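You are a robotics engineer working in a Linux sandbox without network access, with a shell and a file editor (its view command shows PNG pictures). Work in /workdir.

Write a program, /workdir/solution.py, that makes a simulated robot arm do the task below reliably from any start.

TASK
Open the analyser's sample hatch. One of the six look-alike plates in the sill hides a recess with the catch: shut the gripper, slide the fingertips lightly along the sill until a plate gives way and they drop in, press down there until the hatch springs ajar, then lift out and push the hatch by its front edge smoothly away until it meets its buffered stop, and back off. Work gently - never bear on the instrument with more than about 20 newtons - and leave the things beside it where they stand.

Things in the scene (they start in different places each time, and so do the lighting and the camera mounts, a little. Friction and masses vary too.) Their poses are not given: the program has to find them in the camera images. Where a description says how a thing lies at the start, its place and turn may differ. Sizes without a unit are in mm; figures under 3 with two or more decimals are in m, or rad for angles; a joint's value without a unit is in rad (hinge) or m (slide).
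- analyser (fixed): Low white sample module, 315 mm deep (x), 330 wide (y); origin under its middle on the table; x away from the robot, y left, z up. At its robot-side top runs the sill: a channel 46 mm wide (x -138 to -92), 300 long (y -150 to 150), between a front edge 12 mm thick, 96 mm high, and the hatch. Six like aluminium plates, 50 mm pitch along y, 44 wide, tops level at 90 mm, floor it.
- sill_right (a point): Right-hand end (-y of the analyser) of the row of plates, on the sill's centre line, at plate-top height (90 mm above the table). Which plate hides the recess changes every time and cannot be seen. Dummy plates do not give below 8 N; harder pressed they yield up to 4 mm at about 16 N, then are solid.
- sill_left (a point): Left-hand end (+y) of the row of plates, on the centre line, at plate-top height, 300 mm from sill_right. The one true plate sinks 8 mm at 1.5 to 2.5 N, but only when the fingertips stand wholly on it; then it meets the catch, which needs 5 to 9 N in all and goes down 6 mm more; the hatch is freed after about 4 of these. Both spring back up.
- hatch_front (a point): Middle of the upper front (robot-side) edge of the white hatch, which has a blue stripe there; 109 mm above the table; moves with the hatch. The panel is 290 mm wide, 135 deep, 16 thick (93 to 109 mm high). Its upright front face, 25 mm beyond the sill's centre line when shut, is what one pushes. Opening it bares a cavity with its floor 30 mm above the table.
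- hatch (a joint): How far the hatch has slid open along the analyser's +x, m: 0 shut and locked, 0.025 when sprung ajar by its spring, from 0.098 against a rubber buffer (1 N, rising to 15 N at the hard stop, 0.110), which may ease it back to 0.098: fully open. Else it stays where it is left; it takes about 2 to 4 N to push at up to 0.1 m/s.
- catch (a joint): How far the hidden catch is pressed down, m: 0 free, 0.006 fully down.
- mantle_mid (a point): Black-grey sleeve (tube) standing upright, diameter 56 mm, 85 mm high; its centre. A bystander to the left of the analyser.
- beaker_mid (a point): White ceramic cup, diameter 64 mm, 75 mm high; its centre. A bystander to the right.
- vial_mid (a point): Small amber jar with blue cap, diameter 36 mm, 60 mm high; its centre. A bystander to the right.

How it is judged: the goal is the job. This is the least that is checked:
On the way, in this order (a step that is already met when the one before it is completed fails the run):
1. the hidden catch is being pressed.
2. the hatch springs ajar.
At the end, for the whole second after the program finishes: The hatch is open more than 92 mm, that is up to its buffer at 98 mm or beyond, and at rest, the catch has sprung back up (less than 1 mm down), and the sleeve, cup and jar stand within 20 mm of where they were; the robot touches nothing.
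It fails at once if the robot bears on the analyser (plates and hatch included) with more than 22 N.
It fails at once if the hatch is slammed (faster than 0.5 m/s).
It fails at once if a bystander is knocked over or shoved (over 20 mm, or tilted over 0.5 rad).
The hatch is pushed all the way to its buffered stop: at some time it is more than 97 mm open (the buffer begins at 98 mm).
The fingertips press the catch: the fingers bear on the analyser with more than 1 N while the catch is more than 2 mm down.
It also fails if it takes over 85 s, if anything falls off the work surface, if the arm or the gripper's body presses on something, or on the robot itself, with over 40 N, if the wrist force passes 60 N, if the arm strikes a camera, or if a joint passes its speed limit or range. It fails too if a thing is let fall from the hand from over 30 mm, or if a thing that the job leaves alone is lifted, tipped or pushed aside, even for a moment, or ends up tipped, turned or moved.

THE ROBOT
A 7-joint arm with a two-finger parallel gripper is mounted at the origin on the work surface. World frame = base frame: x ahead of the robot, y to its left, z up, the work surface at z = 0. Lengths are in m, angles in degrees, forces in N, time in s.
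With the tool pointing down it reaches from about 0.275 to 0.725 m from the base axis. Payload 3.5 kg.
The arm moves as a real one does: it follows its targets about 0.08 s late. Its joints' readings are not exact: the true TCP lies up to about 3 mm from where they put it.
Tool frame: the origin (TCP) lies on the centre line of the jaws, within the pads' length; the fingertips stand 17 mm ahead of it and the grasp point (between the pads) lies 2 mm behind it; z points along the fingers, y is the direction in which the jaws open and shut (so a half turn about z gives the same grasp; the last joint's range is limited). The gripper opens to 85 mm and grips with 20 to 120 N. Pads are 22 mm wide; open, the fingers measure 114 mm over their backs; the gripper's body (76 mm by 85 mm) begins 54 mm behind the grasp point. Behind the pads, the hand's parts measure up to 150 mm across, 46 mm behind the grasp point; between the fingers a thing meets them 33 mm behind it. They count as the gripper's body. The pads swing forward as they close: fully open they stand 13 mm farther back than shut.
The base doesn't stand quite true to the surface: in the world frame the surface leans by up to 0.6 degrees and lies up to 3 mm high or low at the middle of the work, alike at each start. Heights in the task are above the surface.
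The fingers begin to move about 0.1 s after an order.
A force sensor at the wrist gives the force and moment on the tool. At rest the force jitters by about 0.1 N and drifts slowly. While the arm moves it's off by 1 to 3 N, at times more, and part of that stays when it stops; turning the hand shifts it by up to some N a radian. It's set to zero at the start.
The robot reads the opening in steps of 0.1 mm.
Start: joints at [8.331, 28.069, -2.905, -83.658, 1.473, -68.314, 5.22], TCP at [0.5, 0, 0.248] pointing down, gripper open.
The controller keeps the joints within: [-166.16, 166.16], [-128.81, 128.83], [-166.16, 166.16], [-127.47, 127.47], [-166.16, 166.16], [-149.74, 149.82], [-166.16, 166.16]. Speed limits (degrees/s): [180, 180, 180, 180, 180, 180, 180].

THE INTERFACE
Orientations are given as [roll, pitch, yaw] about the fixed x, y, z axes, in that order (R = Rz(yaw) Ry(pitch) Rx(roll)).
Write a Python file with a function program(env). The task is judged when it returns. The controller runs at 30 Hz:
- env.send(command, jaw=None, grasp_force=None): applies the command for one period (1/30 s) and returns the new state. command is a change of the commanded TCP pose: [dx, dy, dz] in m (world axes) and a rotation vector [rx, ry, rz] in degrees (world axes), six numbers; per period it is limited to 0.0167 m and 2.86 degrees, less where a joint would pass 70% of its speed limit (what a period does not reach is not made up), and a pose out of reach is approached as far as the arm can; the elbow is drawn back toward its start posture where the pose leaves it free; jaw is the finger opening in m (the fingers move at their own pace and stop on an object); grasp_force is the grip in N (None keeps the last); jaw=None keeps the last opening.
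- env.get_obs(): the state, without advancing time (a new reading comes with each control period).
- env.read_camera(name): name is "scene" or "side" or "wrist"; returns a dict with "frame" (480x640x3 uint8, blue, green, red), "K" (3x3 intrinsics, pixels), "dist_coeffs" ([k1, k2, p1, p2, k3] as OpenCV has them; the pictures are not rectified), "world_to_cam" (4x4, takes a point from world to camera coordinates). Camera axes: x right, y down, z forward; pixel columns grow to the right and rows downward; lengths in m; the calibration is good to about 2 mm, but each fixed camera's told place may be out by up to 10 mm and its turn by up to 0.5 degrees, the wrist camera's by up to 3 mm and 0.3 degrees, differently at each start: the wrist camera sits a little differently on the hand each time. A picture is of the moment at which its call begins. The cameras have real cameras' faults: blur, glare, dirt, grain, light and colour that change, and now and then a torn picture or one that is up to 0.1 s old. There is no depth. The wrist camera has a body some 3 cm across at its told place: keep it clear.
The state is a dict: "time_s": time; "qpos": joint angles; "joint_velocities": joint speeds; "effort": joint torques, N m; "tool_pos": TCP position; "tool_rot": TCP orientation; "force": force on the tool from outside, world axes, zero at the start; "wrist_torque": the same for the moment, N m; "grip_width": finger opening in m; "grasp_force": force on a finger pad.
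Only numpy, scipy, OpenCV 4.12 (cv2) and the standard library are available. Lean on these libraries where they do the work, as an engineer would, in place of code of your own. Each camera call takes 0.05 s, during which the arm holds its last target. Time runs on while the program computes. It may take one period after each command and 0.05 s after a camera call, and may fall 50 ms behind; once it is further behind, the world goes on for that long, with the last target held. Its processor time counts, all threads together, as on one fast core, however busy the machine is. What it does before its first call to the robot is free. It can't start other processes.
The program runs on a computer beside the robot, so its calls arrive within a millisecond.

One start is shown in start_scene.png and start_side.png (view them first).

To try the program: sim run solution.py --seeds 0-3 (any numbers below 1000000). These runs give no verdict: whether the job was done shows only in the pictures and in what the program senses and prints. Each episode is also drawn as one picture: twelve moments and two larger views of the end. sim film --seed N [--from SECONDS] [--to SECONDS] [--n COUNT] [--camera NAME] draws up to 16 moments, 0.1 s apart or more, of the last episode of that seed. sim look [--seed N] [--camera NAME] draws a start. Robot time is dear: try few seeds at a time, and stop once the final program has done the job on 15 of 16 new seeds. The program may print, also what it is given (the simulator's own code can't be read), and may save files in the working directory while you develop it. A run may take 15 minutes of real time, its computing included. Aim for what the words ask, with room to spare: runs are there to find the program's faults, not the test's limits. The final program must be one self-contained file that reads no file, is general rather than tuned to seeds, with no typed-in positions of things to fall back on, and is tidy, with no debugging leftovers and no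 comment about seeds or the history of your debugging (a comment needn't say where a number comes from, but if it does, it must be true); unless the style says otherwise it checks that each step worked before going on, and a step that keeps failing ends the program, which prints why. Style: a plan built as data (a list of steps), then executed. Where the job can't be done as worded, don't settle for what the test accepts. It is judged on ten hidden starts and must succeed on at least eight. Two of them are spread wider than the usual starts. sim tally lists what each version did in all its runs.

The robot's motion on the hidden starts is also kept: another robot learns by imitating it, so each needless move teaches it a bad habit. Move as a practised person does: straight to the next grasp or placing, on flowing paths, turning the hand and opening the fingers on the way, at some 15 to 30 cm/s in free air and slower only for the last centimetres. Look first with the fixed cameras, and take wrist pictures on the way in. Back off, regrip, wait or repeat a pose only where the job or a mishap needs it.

View /workdir/start_scene.png

View /workdir/start_side.png

```bash
cd /workdir; ls -la; sim --help; sim run --help; sim look --help; sim film --help; nproc; python3 -V
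```

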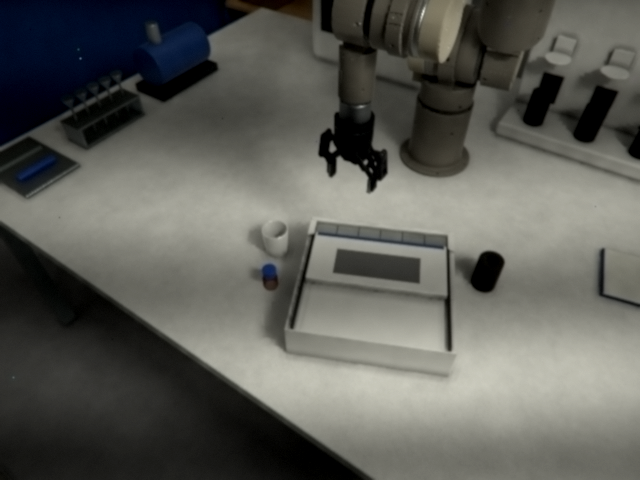

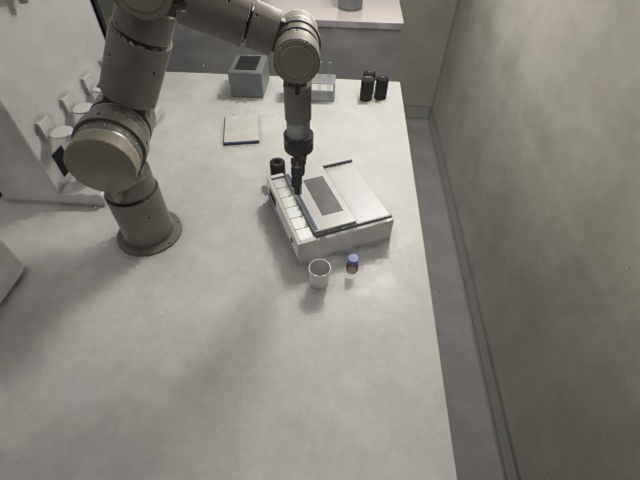

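```text
total 656
drwxr-xr-x  3 agent agent   4096 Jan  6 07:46 .
drwxr-xr-x 23 root  root    4096 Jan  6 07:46 ..
drwxr-xr-x  2 agent agent   4096 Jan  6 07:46 pics
-rw-r--r--  1 agent agent 328022 Jan  1  1970 start_scene.png
-rw-r--r--  1 agent agent 326389 Jan  1  1970 start_side.png
usage: sim [-h] {run,look,film,tally} ...

positional arguments:
  {run,look,film,tally}

options:
  -h, --help            show this help message and exit
usage: sim run [-h] [--seeds SEEDS] [--film] program

positional arguments:
  program

options:
  -h, --help     show this help message and exit
  --seeds SEEDS
  --film
usage: sim look [-h] [--seed SEED] [--camera CAMERA]

options:
  -h, --help       show this help message and exit
  --seed SEED
  --camera CAMERA
usage: sim film [-h] [--seed SEED] [--from START] [--to STOP] [--n N]
                [--camera CAMERA]

options:
  -h, --help       show this help message and exit
  --seed SEED
  --from START
  --to STOP
  --n N
  --camera CAMERA
4
Python 3.13.15
```

```bash
cd /workdir; mkdir -p data; cat > grab.py <<'E'
import numpy as np, cv2, pickle, os, glob
def program(env):
    n=len(glob.glob('data/g*.pkl'))
    d={c:env.read_camera(c) for c in ('scene','side','wrist')}
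    d['obs']=env.get_obs()
    pickle.dump(d,open(f'data/g{n}.pkl','wb'))
    np.set_printoptions(precision=4,suppress=True)
    print(n)
    if n==0: print(d['obs'])
    for c in ('scene','side','wrist'):
        print(c,d[c]['K'].ravel(),d[c]['dist_coeffs'],np.linalg.inv(d[c]['world_to_cam'])[:3])
E
sim run grab.py --seeds 0-5; ls data pics
```

```text
seed 0: ran (1.45 s)
  peaks (forces smoothed over 0.04 s; joint_speed as a share of its limit): {'wrist_N': 0.05, 'joint_speed': 0.0}
  printed:
    0
    {'time_s': 0.15, 'qpos': array([  8.3323,  28.0705,  -2.8059, -83.6606,   1.5304, -68.3142,
             5.2196]), 'joint_velocities': array([0.1147, 0.0441, 0.0004, 0.0133, 0.1372, 0.0757, 0.005 ]), 'effort': array([ -0.1952, -74.7561,  -7.4372,  27.3004,  -2.029 ,  -0.0456,
            -0.053 ]), 'tool_pos': array([0.5001, 0.0012, 0.248 ]), 'tool_rot': array([-179.8993,    0.0199,    0.071 ]), 'force': array([0.035 , 0.0184, 0.0518]), 'wrist_torque': array([ 0.0004, -0.0089, -0.0029]), 'grasp_force': 0.0, 'grip_width': 0.085442}
    scene [483.7333   0.     312.0333   0.     483.7333 238.7      0.       0.
       1.    ] [0.0026 0.     0.     0.     0.    ] [[-0.6062  0.5755 -0.549   1.1634]
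     [ 0.7952  0.4508 -0.4055  0.3906]
     [ 0.0141 -0.6824 -0.7309  0.9085]]
    side [393.54   0.   316.42   0.   393.06 242.01   0.     0.     1.  ] [-0.0525  0.0642  0.0005  0.0004 -0.0226] [[ 0.9969  0.0573 -0.0533  0.6229]
     [ 0.0782 -0.7416  0.6663 -0.8362]
     [-0.0013 -0.6684 -0.7438  0.9357]]
    wrist [386.78   0.   323.41   0.   386.3  243.35   0.     0.     1.  ] [-0.0549  0.065   0.0004  0.0004 -0.0209] [[ 0.0006 -0.9562 -0.2926  0.5742]
     [-1.     -0.0009  0.0007  0.025 ]
     [-0.001   0.2926 -0.9562  0.374 ]]
seed 1: ran (1.45 s)
  peaks (forces smoothed over 0.04 s; joint_speed as a share of its limit): {'wrist_N': 0.05, 'joint_speed': 0.0}
  printed:
    0
    {'time_s': 0.15, 'qpos': array([  8.3324,  28.0704,  -2.806 , -83.6599,   1.5304, -68.3142,
             5.2194]), 'joint_velocities': array([-0.002 ,  0.0133, -0.0112, -0.1323, -0.0386,  0.0069,  0.0237]), 'effort': array([ -0.2698, -74.7543,  -7.4081,  27.3334,  -2.0012,  -0.0215,
            -0.0103]), 'tool_pos': array([0.5001, 0.0012, 0.248 ]), 'tool_rot': array([-179.8994,    0.0192,    0.0712]), 'force': array([-0.0667,  0.0782,  0.087 ]), 'wrist_torque': array([-0.0029, -0.0044, -0.0083]), 'grasp_force': 0.0, 'grip_width': 0.085442}
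    scene [483.7333   0.     312.0333   0.     483.7333 238.7      0.       0.
       1.    ] [0.0026 0.     0.     0.     0.    ] [[-0.5804  0.5875 -0.5639  1.1677]
     [ 0.8142  0.4275 -0.3927  0.3704]
     [ 0.0104 -0.6871 -0.7265  0.8663]]
    side [393.54   0.   316.42   0.   393.06 242.01   0.     0.     1.  ] [-0.0525  0.0642  0.0005  0.0004 -0.0226] [[ 0.9984  0.0216 -0.0518  0.6226]
     [ 0.0503 -0.7527  0.6564 -0.8223]
     [-0.0248 -0.658  -0.7526  0.9506]]
    wrist [386.78   0.   323.41   0.   386.3  243.35   0.     0.     1.  ] [-0.0549  0.065   0.0004  0.0004 -0.0209] [[ 0.0006 -0.9562 -0.2926  0.5742]
     [-1.     -0.0009  0.0007  0.025 ]
     [-0.001   0.2926 -0.9562  0.374 ]]
seed 2: ran (1.45 s)
  peaks (forces smoothed over 0.04 s; joint_speed as a share of its limit): {'wrist_N': 0.05, 'joint_speed': 0.0}
  printed:
    0
    {'time_s': 0.15, 'qpos': array([  8.3327,  28.0705,  -2.8056, -83.6606,   1.53  , -68.3147,
             5.2195]), 'joint_velocities': array([ 0.1377, -0.0535,  0.1381, -0.0644, -0.0191,  0.1389,  0.1172]), 'effort': array([ -0.1993, -74.8087,  -7.4362,  27.2942,  -1.9305,  -0.0549,
            -0.    ]), 'tool_pos': array([0.5001, 0.0012, 0.248 ]), 'tool_rot': array([-179.8997,    0.0205,    0.0718]), 'force': array([-0.1609, -0.117 , -0.1075]), 'wrist_torque': array([ 0.0094, -0.0058, -0.0116]), 'grasp_force': 0.0, 'grip_width': 0.085442}
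    scene [483.7333   0.     312.0333   0.     483.7333 238.7      0.       0.
       1.    ] [0.0026 0.     0.     0.     0.    ] [[-0.6015  0.5818 -0.5474  1.1813]
     [ 0.7988  0.4288 -0.422   0.4   ]
     [-0.0108 -0.6911 -0.7227  0.8903]]
    side [393.54   0.   316.42   0.   393.06 242.01   0.     0.     1.  ] [-0.0525  0.0642  0.0005  0.0004 -0.0226] [[ 0.9979  0.0552 -0.0345  0.6201]
     [ 0.0645 -0.7669  0.6385 -0.8159]
     [ 0.0087 -0.6393 -0.7689  0.9731]]
    wrist [386.78   0.   323.41   0.   386.3  243.35   0.     0.     1.  ] [-0.0549  0.065   0.0004  0.0004 -0.0209] [[ 0.0006 -0.9562 -0.2926  0.5742]
     [-1.     -0.0009  0.0007  0.025 ]
     [-0.001   0.2926 -0.9562  0.374 ]]
seed 3: ran (1.45 s)
  peaks (forces smoothed over 0.04 s; joint_speed as a share of its limit): {'wrist_N': 0.05, 'joint_speed': 0.0}
  printed:
    0
    {'time_s': 0.15, 'qpos': array([  8.3322,  28.0707,  -2.8057, -83.6603,   1.5307, -68.3142,
             5.2194]), 'joint_velocities': array([ 0.1145,  0.0427,  0.0889, -0.0312,  0.0377,  0.1146, -0.073 ]), 'effort': array([ -0.1337, -74.7306,  -7.3565,  27.3103,  -1.9542,  -0.0913,
            -0.0389]), 'tool_pos': array([0.5001, 0.0012, 0.248 ]), 'tool_rot': array([-179.899 ,    0.0199,    0.0711]), 'force': array([-0.1836, -0.0947,  0.0688]), 'wrist_torque': array([-0.0089, -0.0126,  0.0077]), 'grasp_force': 0.0, 'grip_width': 0.085442}
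    scene [483.7333   0.     312.0333   0.     483.7333 238.7      0.       0.
       1.    ] [0.0026 0.     0.     0.     0.    ] [[-0.5988  0.5832 -0.549   1.1819]
     [ 0.8009  0.4322 -0.4144  0.3854]
     [-0.0044 -0.6878 -0.7259  0.8918]]
    side [393.54   0.   316.42   0.   393.06 242.01   0.     0.     1.  ] [-0.0525  0.0642  0.0005  0.0004 -0.0226] [[ 0.9976  0.0546 -0.043   0.6024]
     [ 0.0694 -0.7545  0.6527 -0.8085]
     [ 0.0033 -0.6541 -0.7564  0.9384]]
    wrist [386.78   0.   323.41   0.   386.3  243.35   0.     0.     1.  ] [-0.0549  0.065   0.0004  0.0004 -0.0209] [[ 0.0006 -0.9562 -0.2926  0.5742]
     [-1.     -0.0009  0.0007  0.025 ]
     [-0.001   0.2926 -0.9562  0.374 ]]
seed 4: ran (1.45 s)
  peaks (forces smoothed over 0.04 s; joint_speed as a share of its limit): {'wrist_N': 0.05, 'joint_speed': 0.0}
  printed:
    1
    scene [483.7333   0.     312.0333   0.     483.7333 238.7      0.       0.
       1.    ] [0.0026 0.     0.     0.     0.    ] [[-0.5831  0.5784 -0.5705  1.179 ]
     [ 0.8124  0.4141 -0.4105  0.4093]
     [-0.0012 -0.7028 -0.7114  0.8949]]
    side [393.54   0.   316.42   0.   393.06 242.01   0.     0.     1.  ] [-0.0525  0.0642  0.0005  0.0004 -0.0226] [[ 0.9917  0.0923 -0.089   0.6381]
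     [ 0.1281 -0.7411  0.6591 -0.8509]
     [-0.0051 -0.6651 -0.7468  0.9652]]
    wrist [386.78   0.   323.41   0.   386.3  243.35   0.     0.     1.  ] [-0.0549  0.065   0.0004  0.0004 -0.0209] [[ 0.0006 -0.9562 -0.2926  0.5742]
     [-1.     -0.0009  0.0007  0.025 ]
     [-0.001   0.2926 -0.9562  0.374 ]]
seed 5: ran (1.45 s)
  peaks (forces smoothed over 0.04 s; joint_speed as a share of its limit): {'wrist_N': 0.05, 'joint_speed': 0.0}
  printed:
    1
    scene [483.7333   0.     312.0333   0.     483.7333 238.7      0.       0.
       1.    ] [0.0026 0.     0.     0.     0.    ] [[-0.6251  0.5573 -0.5465  1.1716]
     [ 0.7803  0.4633 -0.42    0.3809]
     [ 0.0191 -0.689  -0.7245  0.8927]]
    side [393.54   0.   316.42   0.   393.06 242.01   0.     0.     1.  ] [-0.0525  0.0642  0.0005  0.0004 -0.0226] [[ 0.9987  0.0211 -0.0453  0.6035]
     [ 0.046  -0.745   0.6655 -0.826 ]
     [-0.0197 -0.6667 -0.7451  0.9584]]
    wrist [386.78   0.   323.41   0.   386.3  243.35   0.     0.     1.  ] [-0.0549  0.065   0.0004  0.0004 -0.0209] [[ 0.0006 -0.9562 -0.2926  0.5742]
     [-1.     -0.0009  0.0007  0.025 ]
     [-0.001   0.2926 -0.9562  0.374 ]]
6 run
data:
g0.pkl
g1.pkl

pics:
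```

```bash
cd /workdir; python3 -c "
import pickle,cv2,numpy as np
r=[]
for i in (0,1):
    d=pickle.load(open(f'data/g{i}.pkl','rb'))
    r.append(np.hstack([d[c]['frame'] for c in ('scene','side','wrist')]))
    cv2.imwrite(f'data/w{i}.png',cv2.resize(d['wrist']['frame'],None,fx=2,fy=2,interpolation=cv2.INTER_CUBIC))
cv2.imwrite('data/m.png',np.vstack(r))
"; sim look --seed 7; sim look --seed 7 --camera wrist; ls pics
```

View /workdir/data/m.png

View /workdir/data/w0.png

```text
picture: /workdir/pics/look_1.png
picture: /workdir/pics/look_2.png
look_1.png
look_2.png
```

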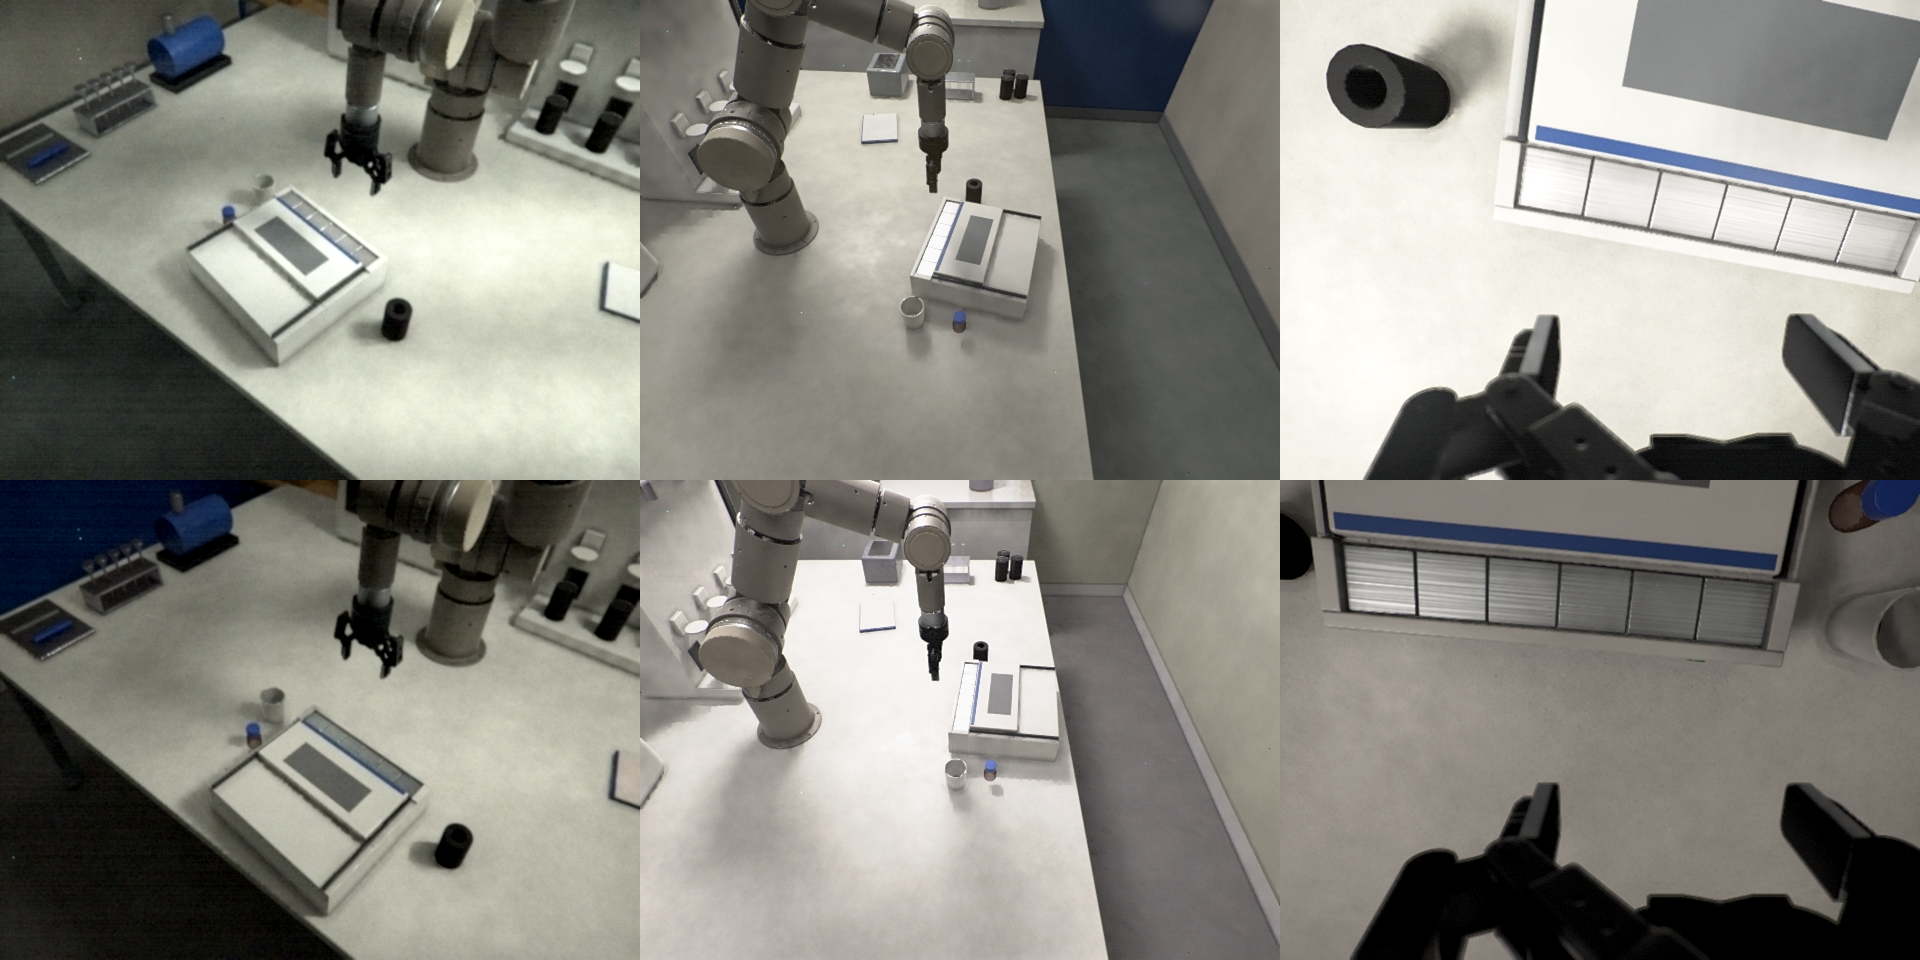

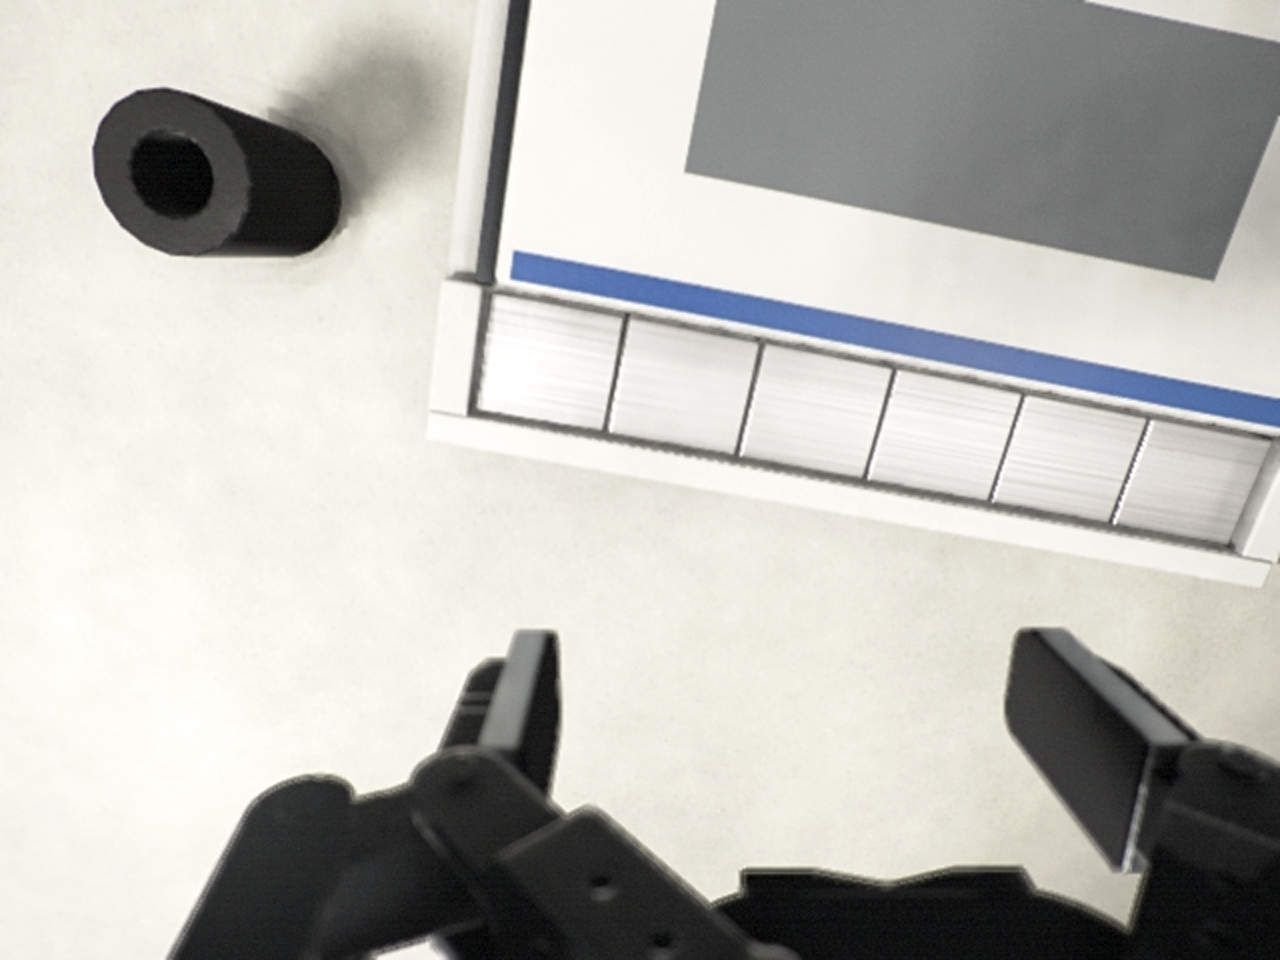

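```bash
cd /workdir; rm data/g*.pkl; cat > grab.py <<'E'
import numpy as np, pickle, hashlib
def program(env):
    d={c:env.read_camera(c) for c in ('scene','side','wrist')}
    d['obs']=env.get_obs()
    n=hashlib.md5(d['scene']['world_to_cam'].tobytes()).hexdigest()[:6]
    pickle.dump(d,open(f'data/g{n}.pkl','wb'))
    print(n)
E
sim run grab.py --seeds 0-15 | grep -v peaks | tr -d '\n'; python3 -c "
import pickle,cv2,numpy as np,glob
fs=sorted(glob.glob('data/g*.pkl')); print(fs)
for c in ('scene','side','wrist'):
    im=[cv2.resize(pickle.load(open(f,'rb'))[c]['frame'],(480,360),interpolation=cv2.INTER_AREA) for f in fs]
    cv2.imwrite(f'data/{c}.png',np.vstack([np.hstack(im[i:i+4]) for i in range(0,16,4)]))
"
```

View /workdir/data/scene.png

View /workdir/data/side.png

View /workdir/data/wrist.png

```text
seed 0: ran (1.45 s)  printed:    c615ddseed 1: ran (1.45 s)  printed:    ce1013seed 2: ran (1.45 s)  printed:    cb83fcseed 3: ran (1.45 s)  printed:    44924fseed 4: ran (1.45 s)  printed:    16b60dseed 5: ran (1.45 s)  printed:    cc1743seed 6: ran (1.45 s)  printed:    319ef3seed 7: ran (1.45 s)  printed:    1dc03aseed 8: ran (1.45 s)  printed:    636502seed 9: ran (1.45 s)  printed:    7c0619seed 10: ran (1.45 s)  printed:    a1091fseed 11: ran (1.45 s)  printed:    9b33daseed 12: ran (1.45 s)  printed:    b55dfdseed 13: ran (1.45 s)  printed:    d713baseed 14: ran (1.45 s)  printed:    00d520seed 15: ran (1.45 s)  printed:    2954bf16 run['data/g00d520.pkl', 'data/g16b60d.pkl', 'data/g1dc03a.pkl', 'data/g2954bf.pkl', 'data/g319ef3.pkl', 'data/g44924f.pkl', 'data/g636502.pkl', 'data/g7c0619.pkl', 'data/g9b33da.pkl', 'data/ga1091f.pkl', 'data/gb55dfd.pkl', 'data/gc615dd.pkl', 'data/gcb83fc.pkl', 'data/gcc1743.pkl', 'data/gce1013.pkl', 'data/gd713ba.pkl']
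```

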